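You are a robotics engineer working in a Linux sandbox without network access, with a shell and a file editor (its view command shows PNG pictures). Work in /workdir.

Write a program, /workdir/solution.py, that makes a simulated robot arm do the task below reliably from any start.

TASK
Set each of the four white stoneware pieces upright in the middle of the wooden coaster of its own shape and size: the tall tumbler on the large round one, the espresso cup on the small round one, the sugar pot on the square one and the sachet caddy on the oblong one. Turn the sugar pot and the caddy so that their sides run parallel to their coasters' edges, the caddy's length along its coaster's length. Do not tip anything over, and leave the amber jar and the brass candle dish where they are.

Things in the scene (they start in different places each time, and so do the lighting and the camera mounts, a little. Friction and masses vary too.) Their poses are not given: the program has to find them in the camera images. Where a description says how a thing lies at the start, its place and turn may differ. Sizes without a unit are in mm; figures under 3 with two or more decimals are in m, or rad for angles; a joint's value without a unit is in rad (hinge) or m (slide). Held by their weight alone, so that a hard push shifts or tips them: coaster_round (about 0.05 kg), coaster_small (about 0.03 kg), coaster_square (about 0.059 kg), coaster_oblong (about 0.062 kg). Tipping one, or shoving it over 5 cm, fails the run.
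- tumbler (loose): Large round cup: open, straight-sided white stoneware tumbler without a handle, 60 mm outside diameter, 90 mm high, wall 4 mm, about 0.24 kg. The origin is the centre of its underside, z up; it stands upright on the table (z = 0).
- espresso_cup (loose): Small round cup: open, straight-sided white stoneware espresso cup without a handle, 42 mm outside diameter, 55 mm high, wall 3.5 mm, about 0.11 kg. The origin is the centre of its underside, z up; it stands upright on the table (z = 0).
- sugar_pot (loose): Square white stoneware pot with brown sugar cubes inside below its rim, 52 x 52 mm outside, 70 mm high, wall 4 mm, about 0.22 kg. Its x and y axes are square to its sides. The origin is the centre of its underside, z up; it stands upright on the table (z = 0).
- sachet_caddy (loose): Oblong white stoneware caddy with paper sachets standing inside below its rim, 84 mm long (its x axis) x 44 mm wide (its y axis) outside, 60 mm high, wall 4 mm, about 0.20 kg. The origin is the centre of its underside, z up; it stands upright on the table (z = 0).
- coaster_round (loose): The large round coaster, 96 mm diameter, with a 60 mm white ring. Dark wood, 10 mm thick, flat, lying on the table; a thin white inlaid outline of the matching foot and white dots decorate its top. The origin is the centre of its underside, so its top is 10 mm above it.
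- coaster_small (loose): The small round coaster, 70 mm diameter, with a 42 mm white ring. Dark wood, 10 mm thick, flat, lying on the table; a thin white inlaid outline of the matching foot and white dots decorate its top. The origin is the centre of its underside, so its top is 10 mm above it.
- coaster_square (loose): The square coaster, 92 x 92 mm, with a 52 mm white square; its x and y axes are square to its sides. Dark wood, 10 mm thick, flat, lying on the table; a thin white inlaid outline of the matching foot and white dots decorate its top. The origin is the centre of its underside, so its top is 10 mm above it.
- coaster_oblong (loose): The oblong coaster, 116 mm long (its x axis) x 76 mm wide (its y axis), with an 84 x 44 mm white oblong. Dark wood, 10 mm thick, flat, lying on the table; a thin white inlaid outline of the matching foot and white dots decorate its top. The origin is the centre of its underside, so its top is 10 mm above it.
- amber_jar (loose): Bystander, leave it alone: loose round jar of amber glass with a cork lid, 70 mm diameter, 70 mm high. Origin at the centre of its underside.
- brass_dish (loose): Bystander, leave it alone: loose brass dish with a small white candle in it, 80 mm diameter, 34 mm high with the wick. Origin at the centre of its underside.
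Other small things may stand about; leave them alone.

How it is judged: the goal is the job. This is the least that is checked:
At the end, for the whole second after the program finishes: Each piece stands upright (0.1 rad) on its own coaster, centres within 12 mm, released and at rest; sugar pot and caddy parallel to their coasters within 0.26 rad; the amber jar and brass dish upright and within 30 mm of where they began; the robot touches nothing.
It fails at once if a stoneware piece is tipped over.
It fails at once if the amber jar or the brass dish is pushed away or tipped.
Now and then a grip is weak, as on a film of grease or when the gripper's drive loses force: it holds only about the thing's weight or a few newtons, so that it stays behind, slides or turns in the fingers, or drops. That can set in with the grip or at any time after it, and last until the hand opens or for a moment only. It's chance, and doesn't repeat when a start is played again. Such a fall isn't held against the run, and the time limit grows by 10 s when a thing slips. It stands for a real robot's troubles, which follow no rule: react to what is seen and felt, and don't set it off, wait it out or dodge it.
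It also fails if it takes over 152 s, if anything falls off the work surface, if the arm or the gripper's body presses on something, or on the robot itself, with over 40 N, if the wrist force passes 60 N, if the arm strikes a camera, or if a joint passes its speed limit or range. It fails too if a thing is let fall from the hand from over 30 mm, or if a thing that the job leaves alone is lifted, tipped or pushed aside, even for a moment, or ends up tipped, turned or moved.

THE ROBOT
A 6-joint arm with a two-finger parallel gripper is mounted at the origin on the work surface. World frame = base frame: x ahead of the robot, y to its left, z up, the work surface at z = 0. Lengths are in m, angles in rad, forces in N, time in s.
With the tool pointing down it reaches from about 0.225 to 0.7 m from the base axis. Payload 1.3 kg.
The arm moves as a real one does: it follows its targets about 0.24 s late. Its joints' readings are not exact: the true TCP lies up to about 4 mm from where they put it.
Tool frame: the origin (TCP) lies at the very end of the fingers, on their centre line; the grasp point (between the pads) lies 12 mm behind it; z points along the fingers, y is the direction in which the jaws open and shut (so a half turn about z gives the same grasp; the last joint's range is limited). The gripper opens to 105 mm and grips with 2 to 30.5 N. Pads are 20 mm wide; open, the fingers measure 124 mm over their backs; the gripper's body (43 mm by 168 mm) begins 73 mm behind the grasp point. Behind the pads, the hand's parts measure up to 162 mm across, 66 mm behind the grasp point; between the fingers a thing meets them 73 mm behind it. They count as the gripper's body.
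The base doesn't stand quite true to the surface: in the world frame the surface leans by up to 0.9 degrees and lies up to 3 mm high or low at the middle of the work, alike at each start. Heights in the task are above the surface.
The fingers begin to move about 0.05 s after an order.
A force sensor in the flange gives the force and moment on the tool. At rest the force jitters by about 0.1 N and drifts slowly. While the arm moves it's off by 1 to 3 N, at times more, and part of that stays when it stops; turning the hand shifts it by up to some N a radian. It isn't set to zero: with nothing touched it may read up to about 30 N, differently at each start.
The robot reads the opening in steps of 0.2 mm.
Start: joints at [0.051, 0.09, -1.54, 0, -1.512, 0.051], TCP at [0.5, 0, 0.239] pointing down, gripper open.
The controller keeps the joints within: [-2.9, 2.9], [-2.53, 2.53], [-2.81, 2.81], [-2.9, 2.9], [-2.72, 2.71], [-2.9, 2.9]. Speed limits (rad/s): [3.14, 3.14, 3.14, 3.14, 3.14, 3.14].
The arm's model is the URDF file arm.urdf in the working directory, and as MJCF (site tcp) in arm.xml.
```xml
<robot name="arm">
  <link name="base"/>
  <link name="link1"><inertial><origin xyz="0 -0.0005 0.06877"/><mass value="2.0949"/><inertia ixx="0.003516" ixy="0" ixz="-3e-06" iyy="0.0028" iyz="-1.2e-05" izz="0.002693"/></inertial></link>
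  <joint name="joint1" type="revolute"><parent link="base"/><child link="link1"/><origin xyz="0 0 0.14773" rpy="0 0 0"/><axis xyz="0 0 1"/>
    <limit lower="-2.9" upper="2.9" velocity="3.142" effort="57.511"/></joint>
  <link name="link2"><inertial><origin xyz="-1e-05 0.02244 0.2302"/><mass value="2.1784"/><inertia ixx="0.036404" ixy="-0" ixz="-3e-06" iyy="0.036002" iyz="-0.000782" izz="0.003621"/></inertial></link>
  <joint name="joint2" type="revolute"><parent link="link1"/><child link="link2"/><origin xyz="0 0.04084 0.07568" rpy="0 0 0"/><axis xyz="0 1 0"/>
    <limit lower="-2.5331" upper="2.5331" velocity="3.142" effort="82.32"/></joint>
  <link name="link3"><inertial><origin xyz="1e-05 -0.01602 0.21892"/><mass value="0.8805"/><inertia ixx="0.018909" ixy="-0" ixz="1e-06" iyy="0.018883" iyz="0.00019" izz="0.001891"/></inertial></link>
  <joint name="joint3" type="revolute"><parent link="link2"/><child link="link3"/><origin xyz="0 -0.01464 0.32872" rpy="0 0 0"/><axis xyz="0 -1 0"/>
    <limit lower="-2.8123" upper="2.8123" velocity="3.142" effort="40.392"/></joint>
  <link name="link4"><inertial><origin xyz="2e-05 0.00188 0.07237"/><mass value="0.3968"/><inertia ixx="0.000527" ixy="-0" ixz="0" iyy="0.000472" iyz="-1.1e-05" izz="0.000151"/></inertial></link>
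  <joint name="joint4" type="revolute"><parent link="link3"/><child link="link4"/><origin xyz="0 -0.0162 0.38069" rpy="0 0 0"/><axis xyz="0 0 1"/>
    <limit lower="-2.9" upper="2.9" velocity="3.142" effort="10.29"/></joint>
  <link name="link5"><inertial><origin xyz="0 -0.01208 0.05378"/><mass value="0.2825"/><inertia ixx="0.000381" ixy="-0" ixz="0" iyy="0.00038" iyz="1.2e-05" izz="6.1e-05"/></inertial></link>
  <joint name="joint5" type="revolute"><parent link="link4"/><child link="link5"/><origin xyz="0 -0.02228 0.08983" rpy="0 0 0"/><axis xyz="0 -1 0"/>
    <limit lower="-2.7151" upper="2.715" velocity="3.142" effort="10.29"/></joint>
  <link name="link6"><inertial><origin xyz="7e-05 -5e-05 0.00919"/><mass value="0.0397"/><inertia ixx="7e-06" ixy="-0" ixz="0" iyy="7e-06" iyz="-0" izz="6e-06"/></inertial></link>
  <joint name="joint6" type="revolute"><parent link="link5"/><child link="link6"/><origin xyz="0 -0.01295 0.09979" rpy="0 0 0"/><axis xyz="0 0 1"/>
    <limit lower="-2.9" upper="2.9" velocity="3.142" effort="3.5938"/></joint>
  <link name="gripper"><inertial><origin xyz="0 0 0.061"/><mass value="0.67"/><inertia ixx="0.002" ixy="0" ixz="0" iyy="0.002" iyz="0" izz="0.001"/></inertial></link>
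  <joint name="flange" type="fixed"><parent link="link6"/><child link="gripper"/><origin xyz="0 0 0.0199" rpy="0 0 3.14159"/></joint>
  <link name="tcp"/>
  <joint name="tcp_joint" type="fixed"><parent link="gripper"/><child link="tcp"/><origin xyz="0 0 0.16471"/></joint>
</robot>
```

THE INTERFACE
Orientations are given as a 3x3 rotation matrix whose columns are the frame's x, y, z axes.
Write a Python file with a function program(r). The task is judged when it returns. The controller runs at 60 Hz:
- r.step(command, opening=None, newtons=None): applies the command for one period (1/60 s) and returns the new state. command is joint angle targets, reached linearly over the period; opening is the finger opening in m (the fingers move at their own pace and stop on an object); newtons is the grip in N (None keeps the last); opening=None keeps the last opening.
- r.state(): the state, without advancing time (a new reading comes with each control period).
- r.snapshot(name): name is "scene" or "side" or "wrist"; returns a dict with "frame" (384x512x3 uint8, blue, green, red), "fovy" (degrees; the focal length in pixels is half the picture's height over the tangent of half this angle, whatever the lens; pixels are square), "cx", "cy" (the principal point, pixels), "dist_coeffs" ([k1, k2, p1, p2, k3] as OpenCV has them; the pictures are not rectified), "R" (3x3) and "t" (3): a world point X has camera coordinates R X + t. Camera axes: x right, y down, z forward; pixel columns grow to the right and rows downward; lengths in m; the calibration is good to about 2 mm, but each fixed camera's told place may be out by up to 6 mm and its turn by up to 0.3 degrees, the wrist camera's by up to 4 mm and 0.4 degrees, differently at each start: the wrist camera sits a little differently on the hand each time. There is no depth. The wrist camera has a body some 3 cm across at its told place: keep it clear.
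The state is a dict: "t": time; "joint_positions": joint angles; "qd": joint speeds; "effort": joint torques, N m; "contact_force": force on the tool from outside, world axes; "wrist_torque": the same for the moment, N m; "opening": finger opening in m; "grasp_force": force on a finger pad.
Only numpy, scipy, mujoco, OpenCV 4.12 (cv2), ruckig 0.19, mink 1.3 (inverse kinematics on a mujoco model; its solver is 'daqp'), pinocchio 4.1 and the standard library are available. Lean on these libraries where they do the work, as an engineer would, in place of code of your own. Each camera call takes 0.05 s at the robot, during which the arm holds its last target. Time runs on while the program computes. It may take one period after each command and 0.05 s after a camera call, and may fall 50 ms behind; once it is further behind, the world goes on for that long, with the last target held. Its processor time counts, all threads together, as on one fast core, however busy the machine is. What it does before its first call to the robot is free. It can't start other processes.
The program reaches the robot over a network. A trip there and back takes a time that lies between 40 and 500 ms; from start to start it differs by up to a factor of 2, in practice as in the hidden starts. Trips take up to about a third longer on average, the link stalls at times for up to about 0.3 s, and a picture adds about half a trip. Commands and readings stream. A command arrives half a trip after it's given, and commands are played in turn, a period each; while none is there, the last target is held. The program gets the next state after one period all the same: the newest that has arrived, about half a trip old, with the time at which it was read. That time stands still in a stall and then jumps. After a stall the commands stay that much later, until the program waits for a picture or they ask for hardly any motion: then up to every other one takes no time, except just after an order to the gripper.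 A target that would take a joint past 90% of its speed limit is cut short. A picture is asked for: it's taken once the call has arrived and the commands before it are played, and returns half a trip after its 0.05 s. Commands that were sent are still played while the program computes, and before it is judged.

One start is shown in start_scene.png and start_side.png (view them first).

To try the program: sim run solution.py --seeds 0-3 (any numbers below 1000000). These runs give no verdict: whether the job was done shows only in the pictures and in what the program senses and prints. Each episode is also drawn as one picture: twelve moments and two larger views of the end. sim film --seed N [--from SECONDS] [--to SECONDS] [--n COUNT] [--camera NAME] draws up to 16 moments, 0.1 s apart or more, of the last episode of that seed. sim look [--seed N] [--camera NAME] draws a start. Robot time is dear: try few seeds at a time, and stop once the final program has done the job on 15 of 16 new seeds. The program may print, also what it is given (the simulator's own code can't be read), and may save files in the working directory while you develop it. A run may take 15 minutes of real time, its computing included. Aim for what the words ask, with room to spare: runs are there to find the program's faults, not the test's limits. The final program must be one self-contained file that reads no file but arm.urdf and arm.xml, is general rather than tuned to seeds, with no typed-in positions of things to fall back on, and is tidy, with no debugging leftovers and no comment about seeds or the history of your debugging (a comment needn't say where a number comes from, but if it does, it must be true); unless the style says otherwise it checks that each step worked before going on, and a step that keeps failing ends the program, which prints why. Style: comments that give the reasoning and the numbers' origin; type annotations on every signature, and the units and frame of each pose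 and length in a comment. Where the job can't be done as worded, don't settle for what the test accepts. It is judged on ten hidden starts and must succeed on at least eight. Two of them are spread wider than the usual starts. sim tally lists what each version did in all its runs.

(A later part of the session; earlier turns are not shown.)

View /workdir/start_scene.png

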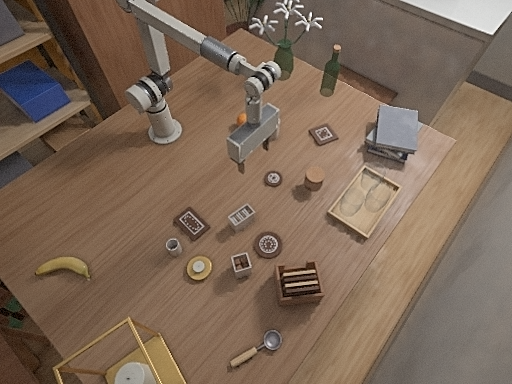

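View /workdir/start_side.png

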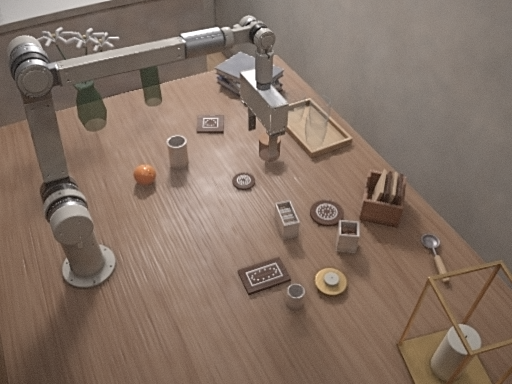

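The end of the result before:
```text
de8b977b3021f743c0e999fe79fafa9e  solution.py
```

```bash
cd /workdir && sim run solution.py --seeds 200-207
```

```text
seed 200: ran (81.93 s, 0.95 s of it while the program computed)
  peaks (forces smoothed over 0.04 s; joint_speed as a share of its limit): {'wrist_N': 6.32, 'joint_speed': 0.63}
  printed:
     32.9 s: the espresso cup stands 2.8 mm and 0.000 rad from its place
     48.4 s: the sachet caddy stands 0.3 mm and 0.000 rad from its place
     64.8 s: the sugar pot stands 0.9 mm and 0.015 rad from its place
     80.5 s: the tumbler stands 1.1 mm and 0.000 rad from its place
    All four pieces stand on their coasters.
seed 201: ran (79.85 s, 1.02 s of it while the program computed)
  peaks (forces smoothed over 0.04 s; joint_speed as a share of its limit): {'wrist_N': 7.02, 'joint_speed': 0.64}
  printed:
     29.9 s: the espresso cup stands 0.5 mm and 0.000 rad from its place
     44.7 s: the sachet caddy stands 0.6 mm and 0.010 rad from its place
     62.4 s: the sugar pot stands 0.7 mm and 0.009 rad from its place
     78.3 s: the tumbler stands 0.5 mm and 0.000 rad from its place
    All four pieces stand on their coasters.
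seed 202: ran (81.68 s, 0.88 s of it while the program computed)
  peaks (forces smoothed over 0.04 s; joint_speed as a share of its limit): {'wrist_N': 5.84, 'joint_speed': 0.6}
  printed:
     29.4 s: the espresso cup stands 1.4 mm and 0.000 rad from its place
     47.2 s: the sachet caddy stands 1.1 mm and 0.009 rad from its place
     63.1 s: the sugar pot stands 1.0 mm and 0.014 rad from its place
     80.1 s: the tumbler stands 1.2 mm and 0.000 rad from its place
    All four pieces stand on their coasters.
seed 203: ran (85.44 s, 0.97 s of it while the program computed)
  peaks (forces smoothed over 0.04 s; joint_speed as a share of its limit): {'wrist_N': 6.27, 'joint_speed': 0.6}
  printed:
     32.0 s: the espresso cup stands 1.0 mm and 0.000 rad from its place
     47.2 s: the sachet caddy stands 0.4 mm and 0.007 rad from its place
     66.5 s: the sugar pot stands 1.3 mm and 0.011 rad from its place
     83.9 s: the tumbler stands 1.3 mm and 0.000 rad from its place
    All four pieces stand on their coasters.
seed 204: ran (80.39 s, 1.01 s of it while the program computed)
  peaks (forces smoothed over 0.04 s; joint_speed as a share of its limit): {'wrist_N': 5.89, 'joint_speed': 0.61}
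  printed:
     30.5 s: the espresso cup stands 0.4 mm and 0.000 rad from its place
     45.8 s: the sachet caddy stands 0.3 mm and 0.014 rad from its place
     63.6 s: the sugar pot stands 0.8 mm and 0.008 rad from its place
     78.8 s: the tumbler stands 0.5 mm and 0.000 rad from its place
    All four pieces stand on their coasters.
seed 205: ran (87.56 s, 0.94 s of it while the program computed)
  peaks (forces smoothed over 0.04 s; joint_speed as a share of its limit): {'wrist_N': 5.53, 'joint_speed': 0.61}
  printed:
     30.1 s: the espresso cup stands 2.2 mm and 0.000 rad from its place
     36.2 s: the sachet caddy slipped out of the fingers
     40.0 s: the sachet caddy stands 146.2 mm and 0.439 rad from its place
     54.6 s: the sachet caddy stands 0.6 mm and 0.003 rad from its place
     69.5 s: the sugar pot stands 1.1 mm and 0.019 rad from its place
     86.0 s: the tumbler stands 1.1 mm and 0.000 rad from its place
    All four pieces stand on their coasters.
seed 206: ran (77.37 s, 0.95 s of it while the program computed)
  peaks (forces smoothed over 0.04 s; joint_speed as a share of its limit): {'wrist_N': 8.34, 'joint_speed': 0.61}
  printed:
     28.2 s: the espresso cup stands 1.5 mm and 0.000 rad from its place
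     44.7 s: the sachet caddy stands 0.5 mm and 0.019 rad from its place
     58.7 s: the sugar pot stands 1.0 mm and 0.010 rad from its place
     75.9 s: the tumbler stands 0.4 mm and 0.000 rad from its place
    All four pieces stand on their coasters.
seed 207: ran (81.22 s, 0.92 s of it while the program computed)
  peaks (forces smoothed over 0.04 s; joint_speed as a share of its limit): {'wrist_N': 7.66, 'joint_speed': 0.64}
  printed:
     32.9 s: the espresso cup stands 1.5 mm and 0.000 rad from its place
     50.1 s: the sachet caddy stands 1.5 mm and 0.007 rad from its place
     64.7 s: the sugar pot stands 0.5 mm and 0.004 rad from its place
     79.7 s: the tumbler stands 1.0 mm and 0.000 rad from its place
    All four pieces stand on their coasters.
seed 200 drawn, picture: /workdir/pics/film_51_200.png
seed 201 drawn, picture: /workdir/pics/film_51_201.png
seed 202 drawn, picture: /workdir/pics/film_51_202.png
seed 203 drawn, picture: /workdir/pics/film_51_203.png
seed 204 drawn, picture: /workdir/pics/film_51_204.png
seed 205 drawn, picture: /workdir/pics/film_51_205.png
seed 206 drawn, picture: /workdir/pics/film_51_206.png
seed 207 drawn, picture: /workdir/pics/film_51_207.png
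8 run
```

```bash
cd /workdir && sim run solution.py --seeds 208-215
```

```text
seed 208: ran (94.77 s, 0.97 s of it while the program computed)
  peaks (forces smoothed over 0.04 s; joint_speed as a share of its limit): {'wrist_N': 6.2, 'joint_speed': 0.63}
  printed:
     22.5 s: the espresso cup slipped out of the fingers
     26.7 s: the espresso cup stands 461.6 mm and 0.000 rad from its place
     44.1 s: the espresso cup stands 0.4 mm and 0.000 rad from its place
     59.4 s: the sachet caddy stands 1.5 mm and 0.004 rad from its place
     75.3 s: the sugar pot stands 0.7 mm and 0.023 rad from its place
     93.2 s: the tumbler stands 1.0 mm and 0.000 rad from its place
    All four pieces stand on their coasters.
seed 209: ran (74.46 s, 1.06 s of it while the program computed)
  peaks (forces smoothed over 0.04 s; joint_speed as a share of its limit): {'wrist_N': 6.13, 'joint_speed': 0.63}
  printed:
     30.0 s: the espresso cup stands 1.8 mm and 0.000 rad from its place
     45.2 s: the sachet caddy stands 1.5 mm and 0.010 rad from its place
     59.6 s: the sugar pot stands 0.9 mm and 0.018 rad from its place
     73.0 s: the tumbler stands 0.4 mm and 0.000 rad from its place
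    All four pieces stand on their coasters.
seed 210: ran (85.65 s, 0.71 s of it while the program computed)
  peaks (forces smoothed over 0.04 s; joint_speed as a share of its limit): {'wrist_N': 5.58, 'joint_speed': 0.61}
  printed:
     31.7 s: the espresso cup stands 2.3 mm and 0.000 rad from its place
     49.1 s: the sachet caddy stands 1.5 mm and 0.021 rad from its place
     67.9 s: the sugar pot stands 0.6 mm and 0.004 rad from its place
     84.0 s: the tumbler stands 0.3 mm and 0.000 rad from its place
    All four pieces stand on their coasters.
seed 211: ran (82.18 s, 0.75 s of it while the program computed)
  peaks (forces smoothed over 0.04 s; joint_speed as a share of its limit): {'wrist_N': 6.22, 'joint_speed': 0.62}
  printed:
     32.8 s: the espresso cup stands 2.2 mm and 0.000 rad from its place
     49.2 s: the sachet caddy stands 0.3 mm and 0.011 rad from its place
     64.4 s: the sugar pot stands 0.5 mm and 0.013 rad from its place
     80.6 s: the tumbler stands 3.0 mm and 0.000 rad from its place
    All four pieces stand on their coasters.
seed 212: ran (85.31 s, 0.84 s of it while the program computed)
  peaks (forces smoothed over 0.04 s; joint_speed as a share of its limit): {'wrist_N': 6.32, 'joint_speed': 0.61}
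  printed:
     31.2 s: the espresso cup stands 2.2 mm and 0.000 rad from its place
     46.2 s: the sachet caddy stands 0.5 mm and 0.012 rad from its place
     64.7 s: the sugar pot stands 1.4 mm and 0.012 rad from its place
     83.7 s: the tumbler stands 2.0 mm and 0.000 rad from its place
    All four pieces stand on their coasters.
seed 213: ran (81.14 s, 0.71 s of it while the program computed)
  peaks (forces smoothed over 0.04 s; joint_speed as a share of its limit): {'wrist_N': 7.0, 'joint_speed': 0.64}
  printed:
     29.8 s: the espresso cup stands 1.0 mm and 0.000 rad from its place
     45.9 s: the sachet caddy stands 1.5 mm and 0.005 rad from its place
     62.2 s: the sugar pot stands 0.8 mm and 0.002 rad from its place
     79.6 s: the tumbler stands 1.4 mm and 0.000 rad from its place
    All four pieces stand on their coasters.
seed 214: ran (92.52 s, 1.26 s of it while the program computed)
  peaks (forces smoothed over 0.04 s; joint_speed as a share of its limit): {'wrist_N': 5.83, 'joint_speed': 0.62}
  printed:
     21.9 s: the espresso cup slipped out of the fingers
     25.9 s: the espresso cup stands 142.0 mm and 0.000 rad from its place
     42.2 s: the espresso cup stands 1.4 mm and 0.000 rad from its place
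     59.1 s: the sachet caddy stands 0.6 mm and 0.004 rad from its place
     75.0 s: the sugar pot stands 0.1 mm and 0.007 rad from its place
     90.9 s: the tumbler stands 0.7 mm and 0.000 rad from its place
    All four pieces stand on their coasters.
seed 215: ran (94.69 s, 0.97 s of it while the program computed)
  peaks (forces smoothed over 0.04 s; joint_speed as a share of its limit): {'wrist_N': 5.89, 'joint_speed': 0.63}
  printed:
     35.0 s: the espresso cup stands 1.5 mm and 0.000 rad from its place
     52.7 s: the sachet caddy stands 1.2 mm and 0.005 rad from its place
     68.3 s: the sugar pot stands 1.1 mm and 0.008 rad from its place
     74.6 s: the tumbler slipped out of the fingers
     78.4 s: the tumbler stands 312.6 mm and 0.000 rad from its place
     93.1 s: the tumbler stands 0.5 mm and 0.000 rad from its place
    All four pieces stand on their coasters.
seed 208 drawn, picture: /workdir/pics/film_59_208.png
seed 209 drawn, picture: /workdir/pics/film_59_209.png
seed 210 drawn, picture: /workdir/pics/film_59_210.png
seed 211 drawn, picture: /workdir/pics/film_59_211.png
seed 212 drawn, picture: /workdir/pics/film_59_212.png
seed 213 drawn, picture: /workdir/pics/film_59_213.png
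seed 214 drawn, picture: /workdir/pics/film_59_214.png
seed 215 drawn, picture: /workdir/pics/film_59_215.png
8 run
```

```bash
cd /workdir && python - <<'E'
import cv2,numpy as np
for name,n,seeds in (('a',51,range(200,204)),('b',51,range(204,208)),('c',59,range(208,212)),('d',59,range(212,216))):
    rows=[]
    for s in seeds:
        im=cv2.imread(f'pics/film_{n}_{s}.png')
        a=cv2.resize(im[0:225,0:300],(480,360),interpolation=cv2.INTER_CUBIC); b=cv2.resize(im[450:675,900:1200],(480,360),interpolation=cv2.INTER_CUBIC); c=cv2.resize(im[675:1125,600:1200],(480,360),interpolation=cv2.INTER_AREA)
        cv2.putText(a,str(s),(5,350),0,1,(0,255,255),2)
        rows.append(np.hstack([a,b,c]))
    cv2.imwrite(f'/tmp/m{name}.png',np.vstack(rows))
E
sim tally solution.py; md5sum solution.py
```

View /tmp/ma.png

View /tmp/mb.png

View /tmp/mc.png

View /tmp/md.png

```text
versions 1-2: 5 runs
version 3, dev/collect2.py: 4 runs, on seeds 5-8; peak wrist force 1 N, highest fall 0 mm, largest shift of a thing to be left alone 0 mm
version 4, dev/dbg.py: 2 runs, on seeds 0-1; peak wrist force 12 N, highest fall 0 mm, largest shift of a thing to be left alone 0 mm
version 5, dev/dbg.py: 4 runs, on seeds 1-4; peak wrist force 7 N, highest fall 0 mm, largest shift of a thing to be left alone 0 mm
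version 6, dev/inj1.py: 2 runs, on seeds 5-6; peak wrist force 2 N, highest fall 17 mm, largest shift of a thing to be left alone 0 mm
version 7, dev/inj2.py: 2 runs, on seeds 7-8; peak wrist force 4 N, highest fall 18 mm, largest shift of a thing to be left alone 0 mm
version 8, dev/inj2.py: 1 runs, on seeds 10; peak wrist force 6 N, highest fall 24 mm, largest shift of a thing to be left alone 0 mm
version 9, dev/inj1.py: 1 runs, on seeds 9; peak wrist force 6 N, highest fall 20 mm, largest shift of a thing to be left alone 0 mm
version 10, dev/dbg.py: 4 runs, on seeds 11-14; peak wrist force 10 N, highest fall 0 mm, largest shift of a thing to be left alone 0 mm
version 11, dev/inj3.py: 1 runs, on seeds 15; peak wrist force 6 N, highest fall 0 mm, largest shift of a thing to be left alone 0 mm
version 12, solution.py: 16 runs, on seeds 100-115; peak wrist force 8 N, highest fall 0 mm, largest shift of a thing to be left alone 0 mm
version 13, dev/inj4.py: 1 runs, on seeds 2; peak wrist force 7 N, highest fall 0 mm, largest shift of a thing to be left alone 0 mm
version 14, solution.py as it stands: 16 runs, on seeds 200-215; peak wrist force 8 N, highest fall 17 mm, largest shift of a thing to be left alone 0 mm
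de8b977b3021f743c0e999fe79fafa9e  solution.py
```

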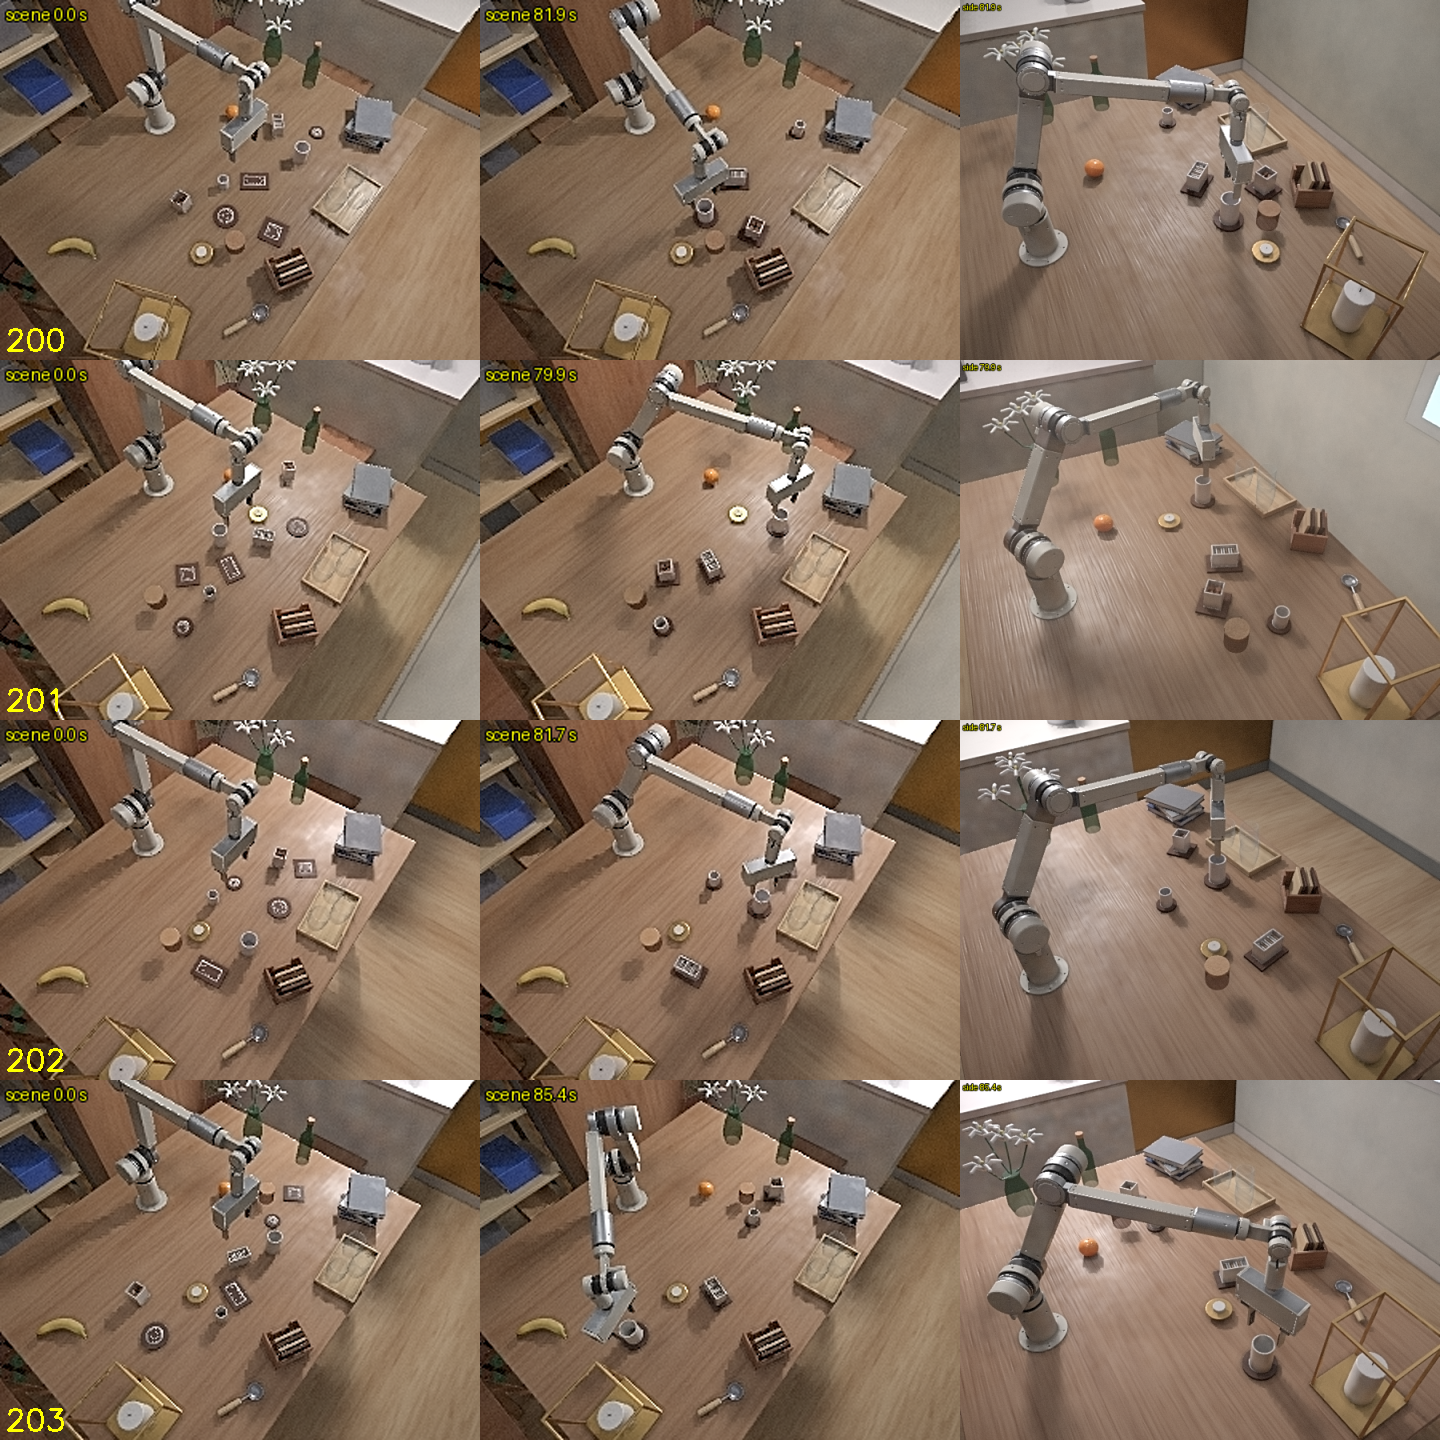

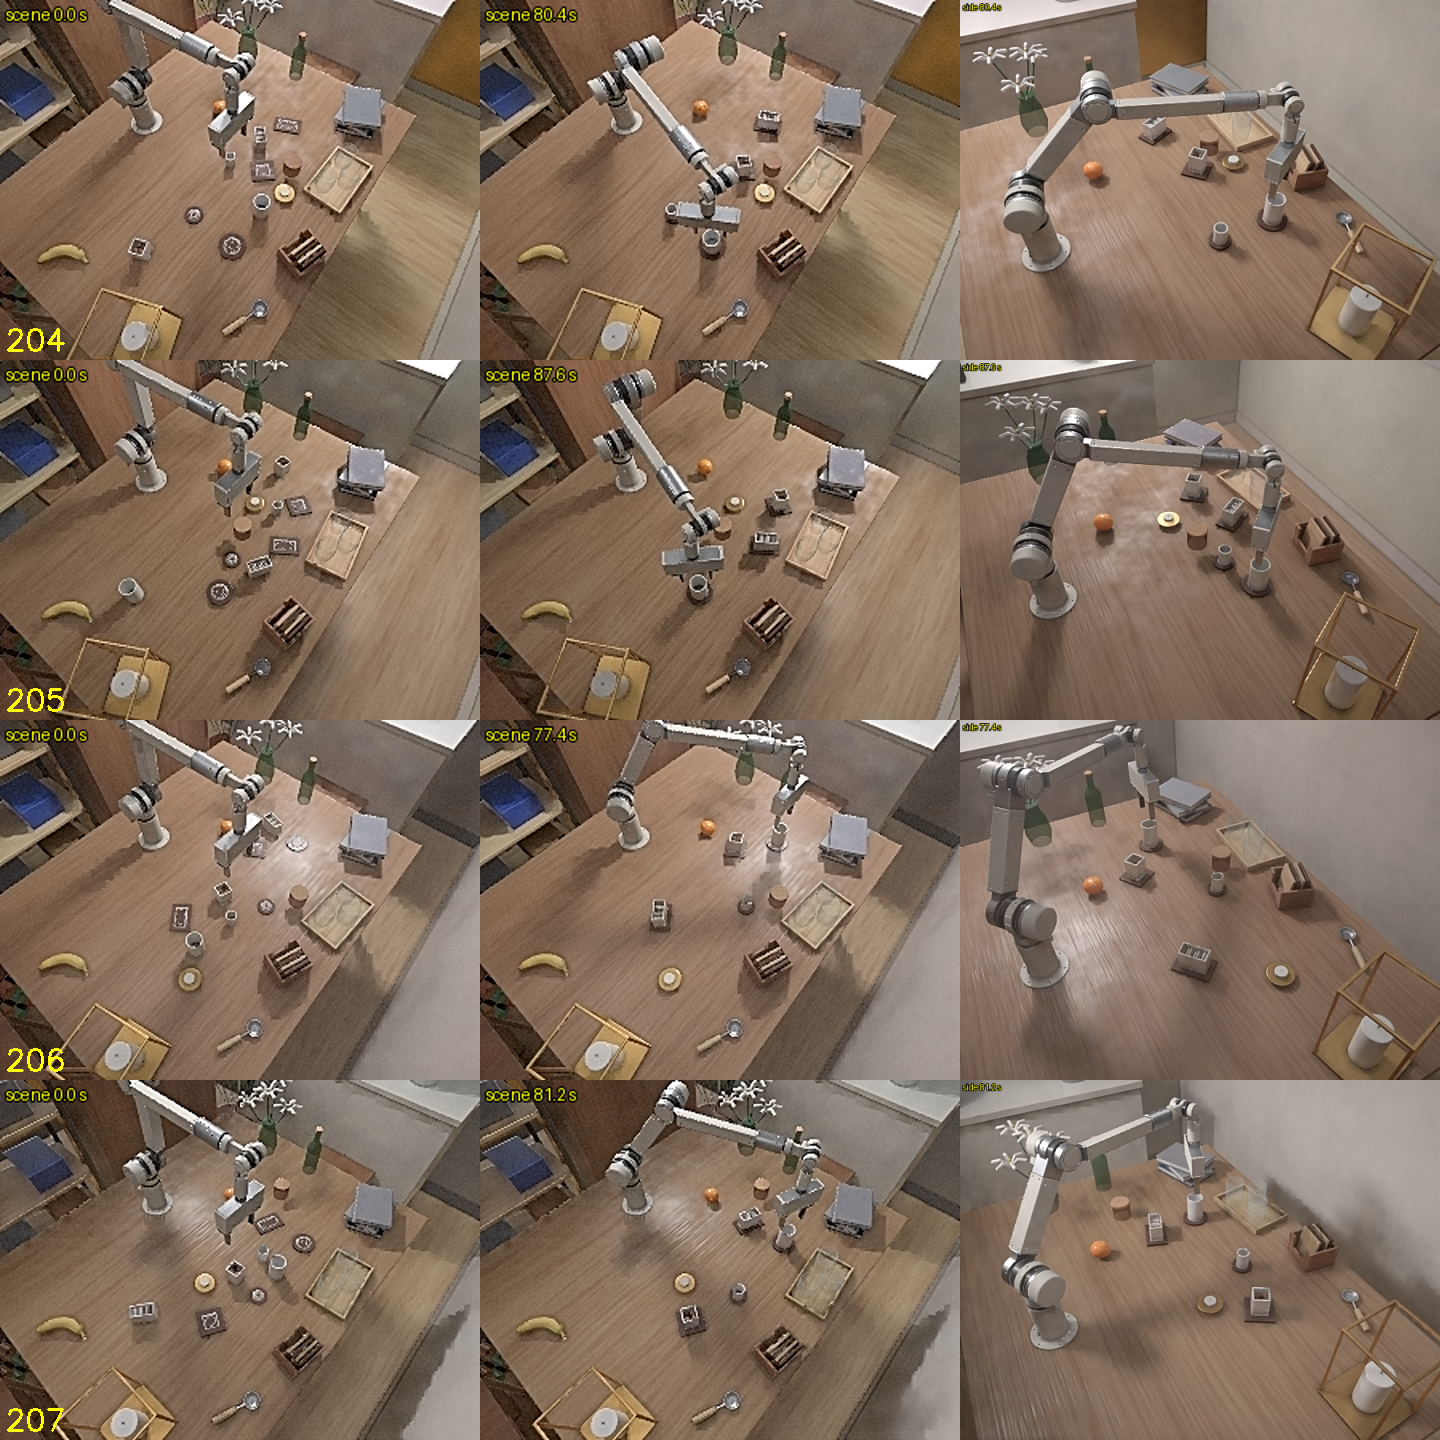

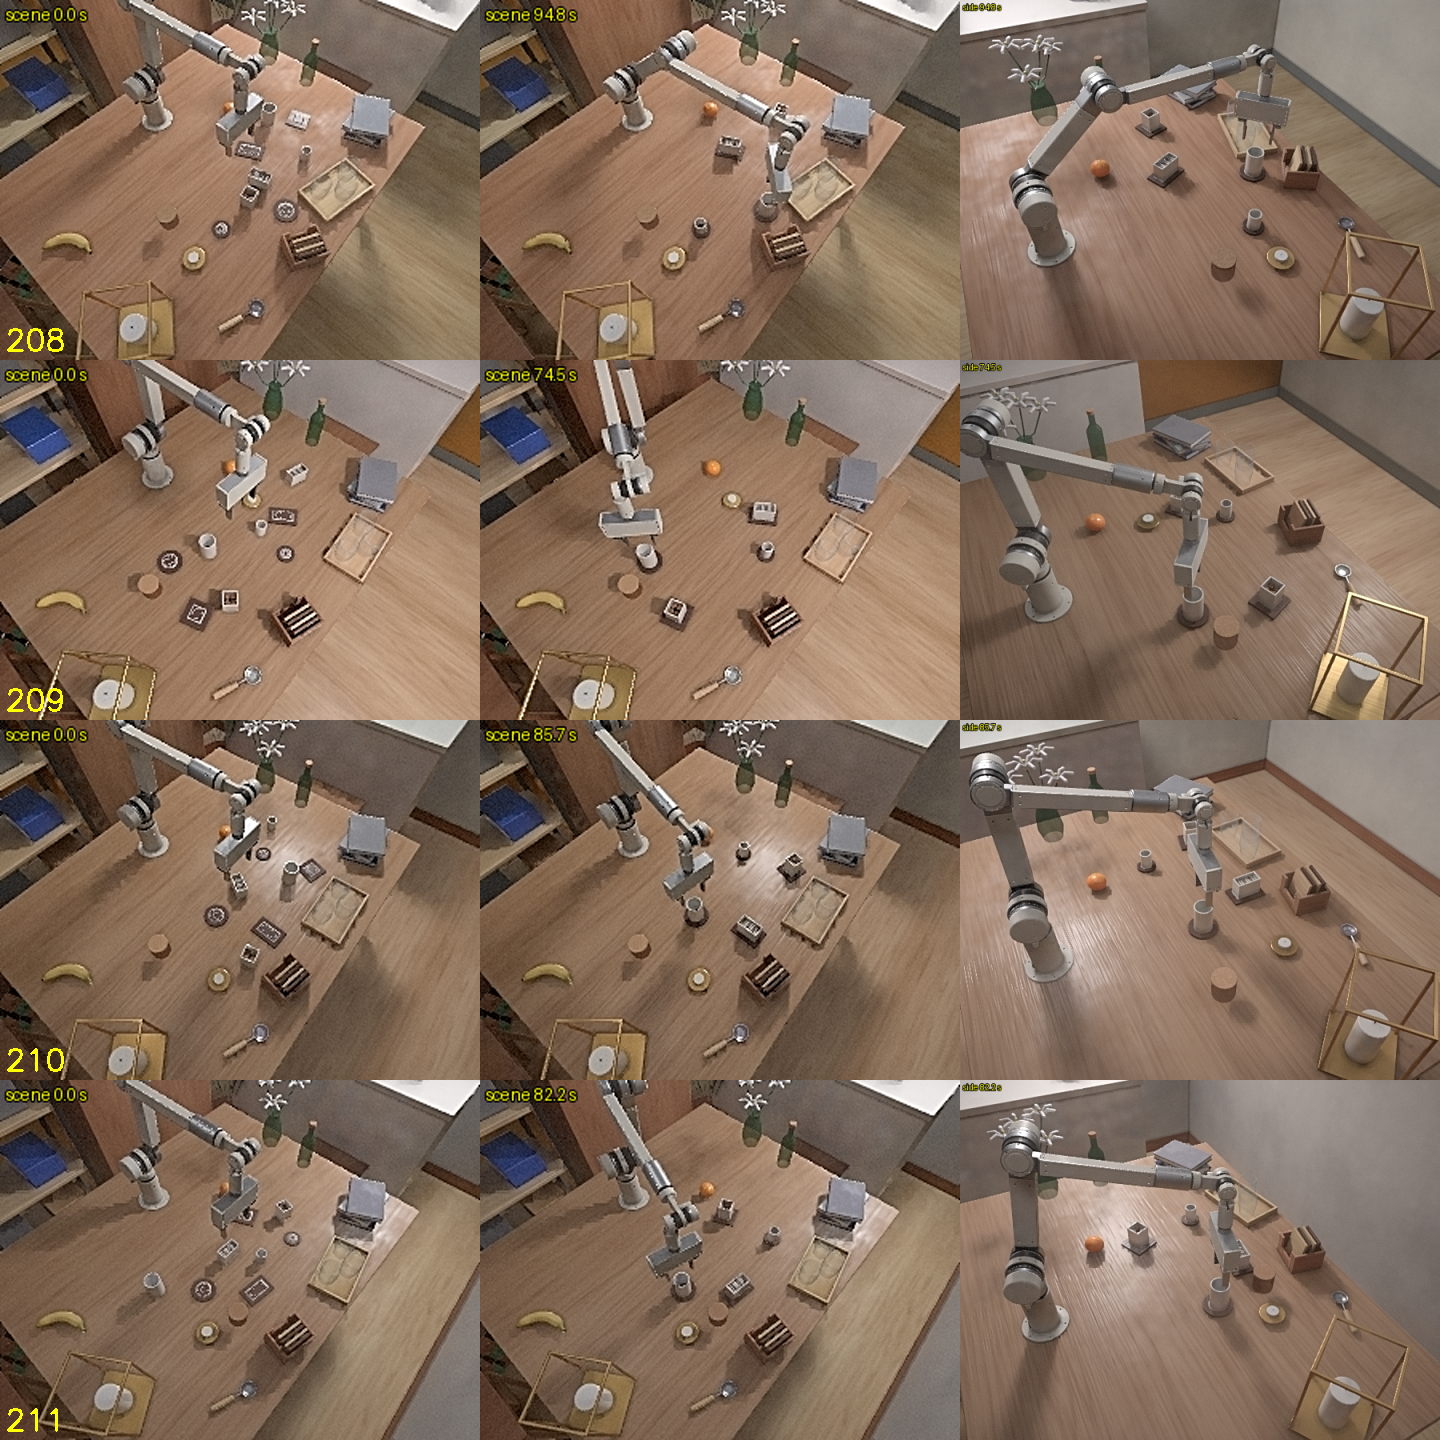

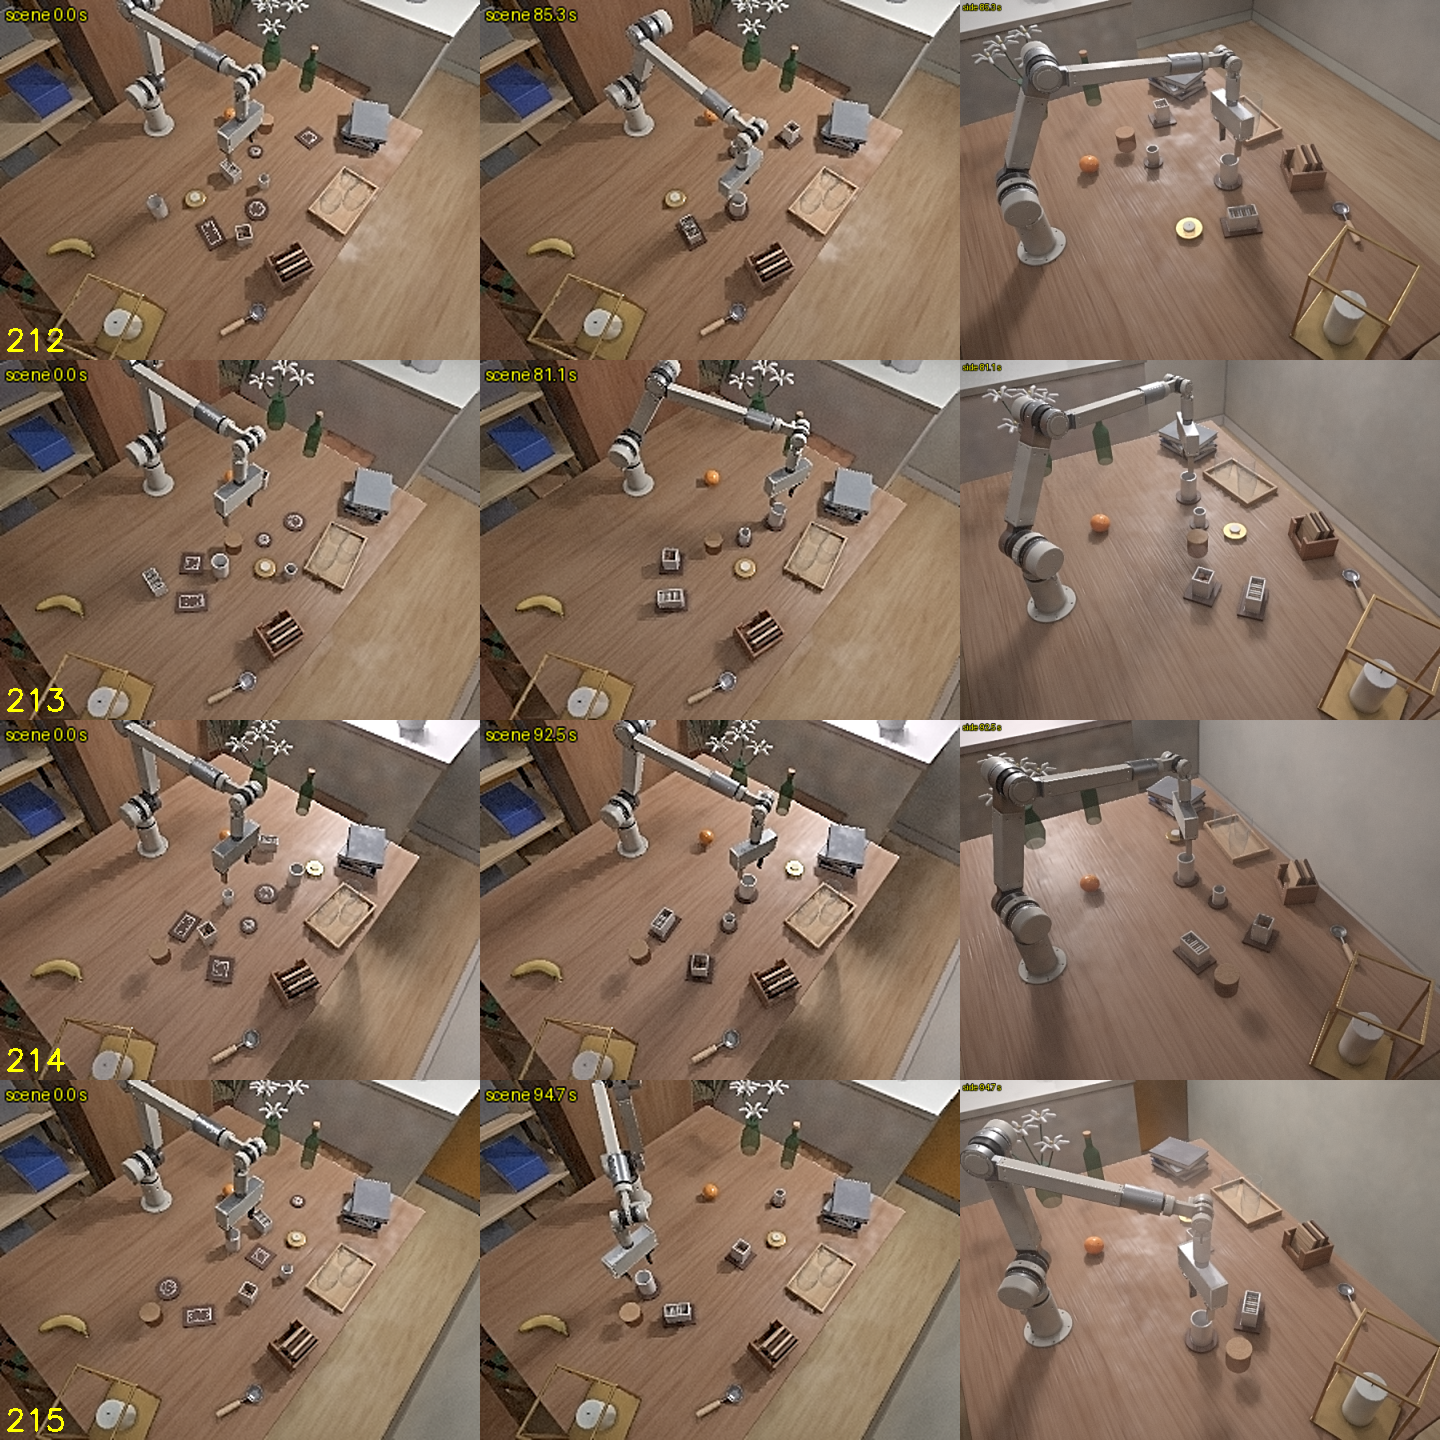

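```bash
cd /workdir && sim film --seed 208 --from 20.4 --to 23.2 --n 8 --camera wrist; sim film --seed 214 --from 19.8 --to 22.6 --n 8 --camera wrist; sim film --seed 205 --from 34.1 --to 36.9 --n 8 --camera wrist; sim film --seed 215 --from 72.5 --to 75.3 --n 8 --camera wrist
```

```text
picture: /workdir/pics/part_2_208.png
picture: /workdir/pics/part_3_214.png
picture: /workdir/pics/part_4_205.png
picture: /workdir/pics/part_5_215.png
```

```bash
cd /workdir && python - <<'E'
import cv2,numpy as np
ims=[cv2.imread(f'pics/{n}.png') for n in ('part_2_208','part_3_214','part_4_205','part_5_215')]
print([i.shape for i in ims])
im=np.vstack(ims); s=1600/max(im.shape[:2]); cv2.imwrite('/tmp/s.png',cv2.resize(im,None,fx=s,fy=s,interpolation=cv2.INTER_AREA))
E
```

View /tmp/s.png

```text
[(900, 1200, 3), (900, 1200, 3), (900, 1200, 3), (900, 1200, 3)]
```

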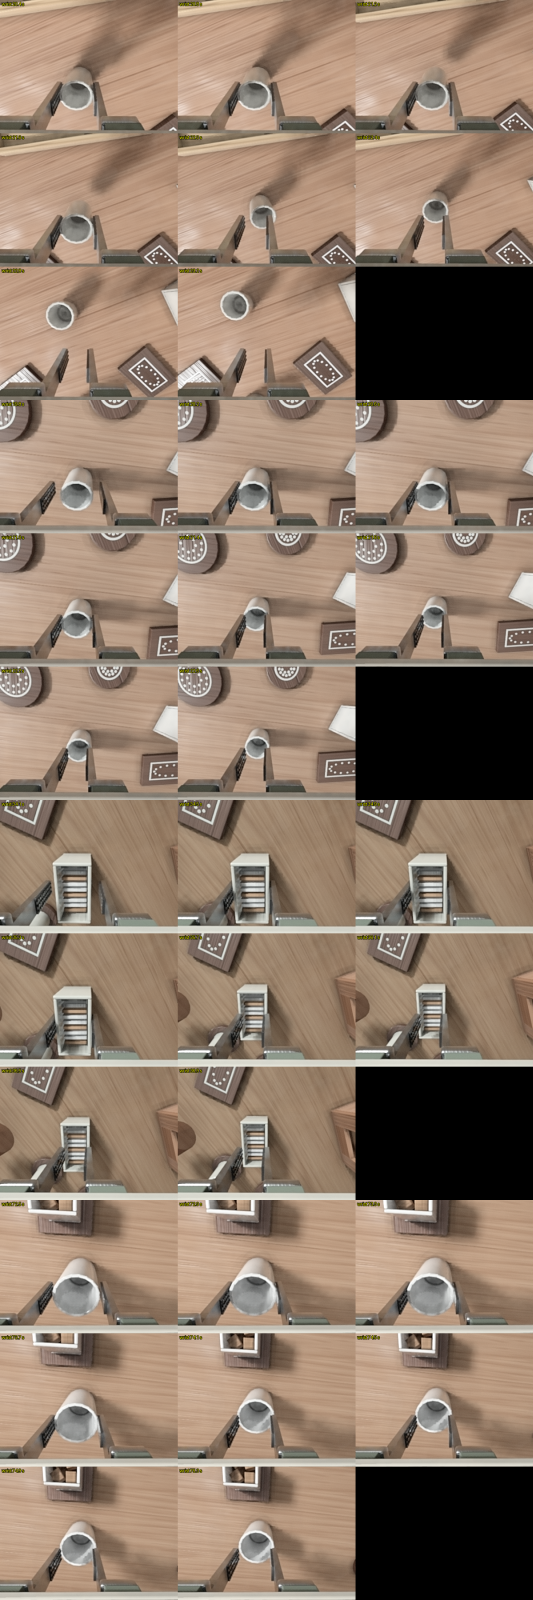

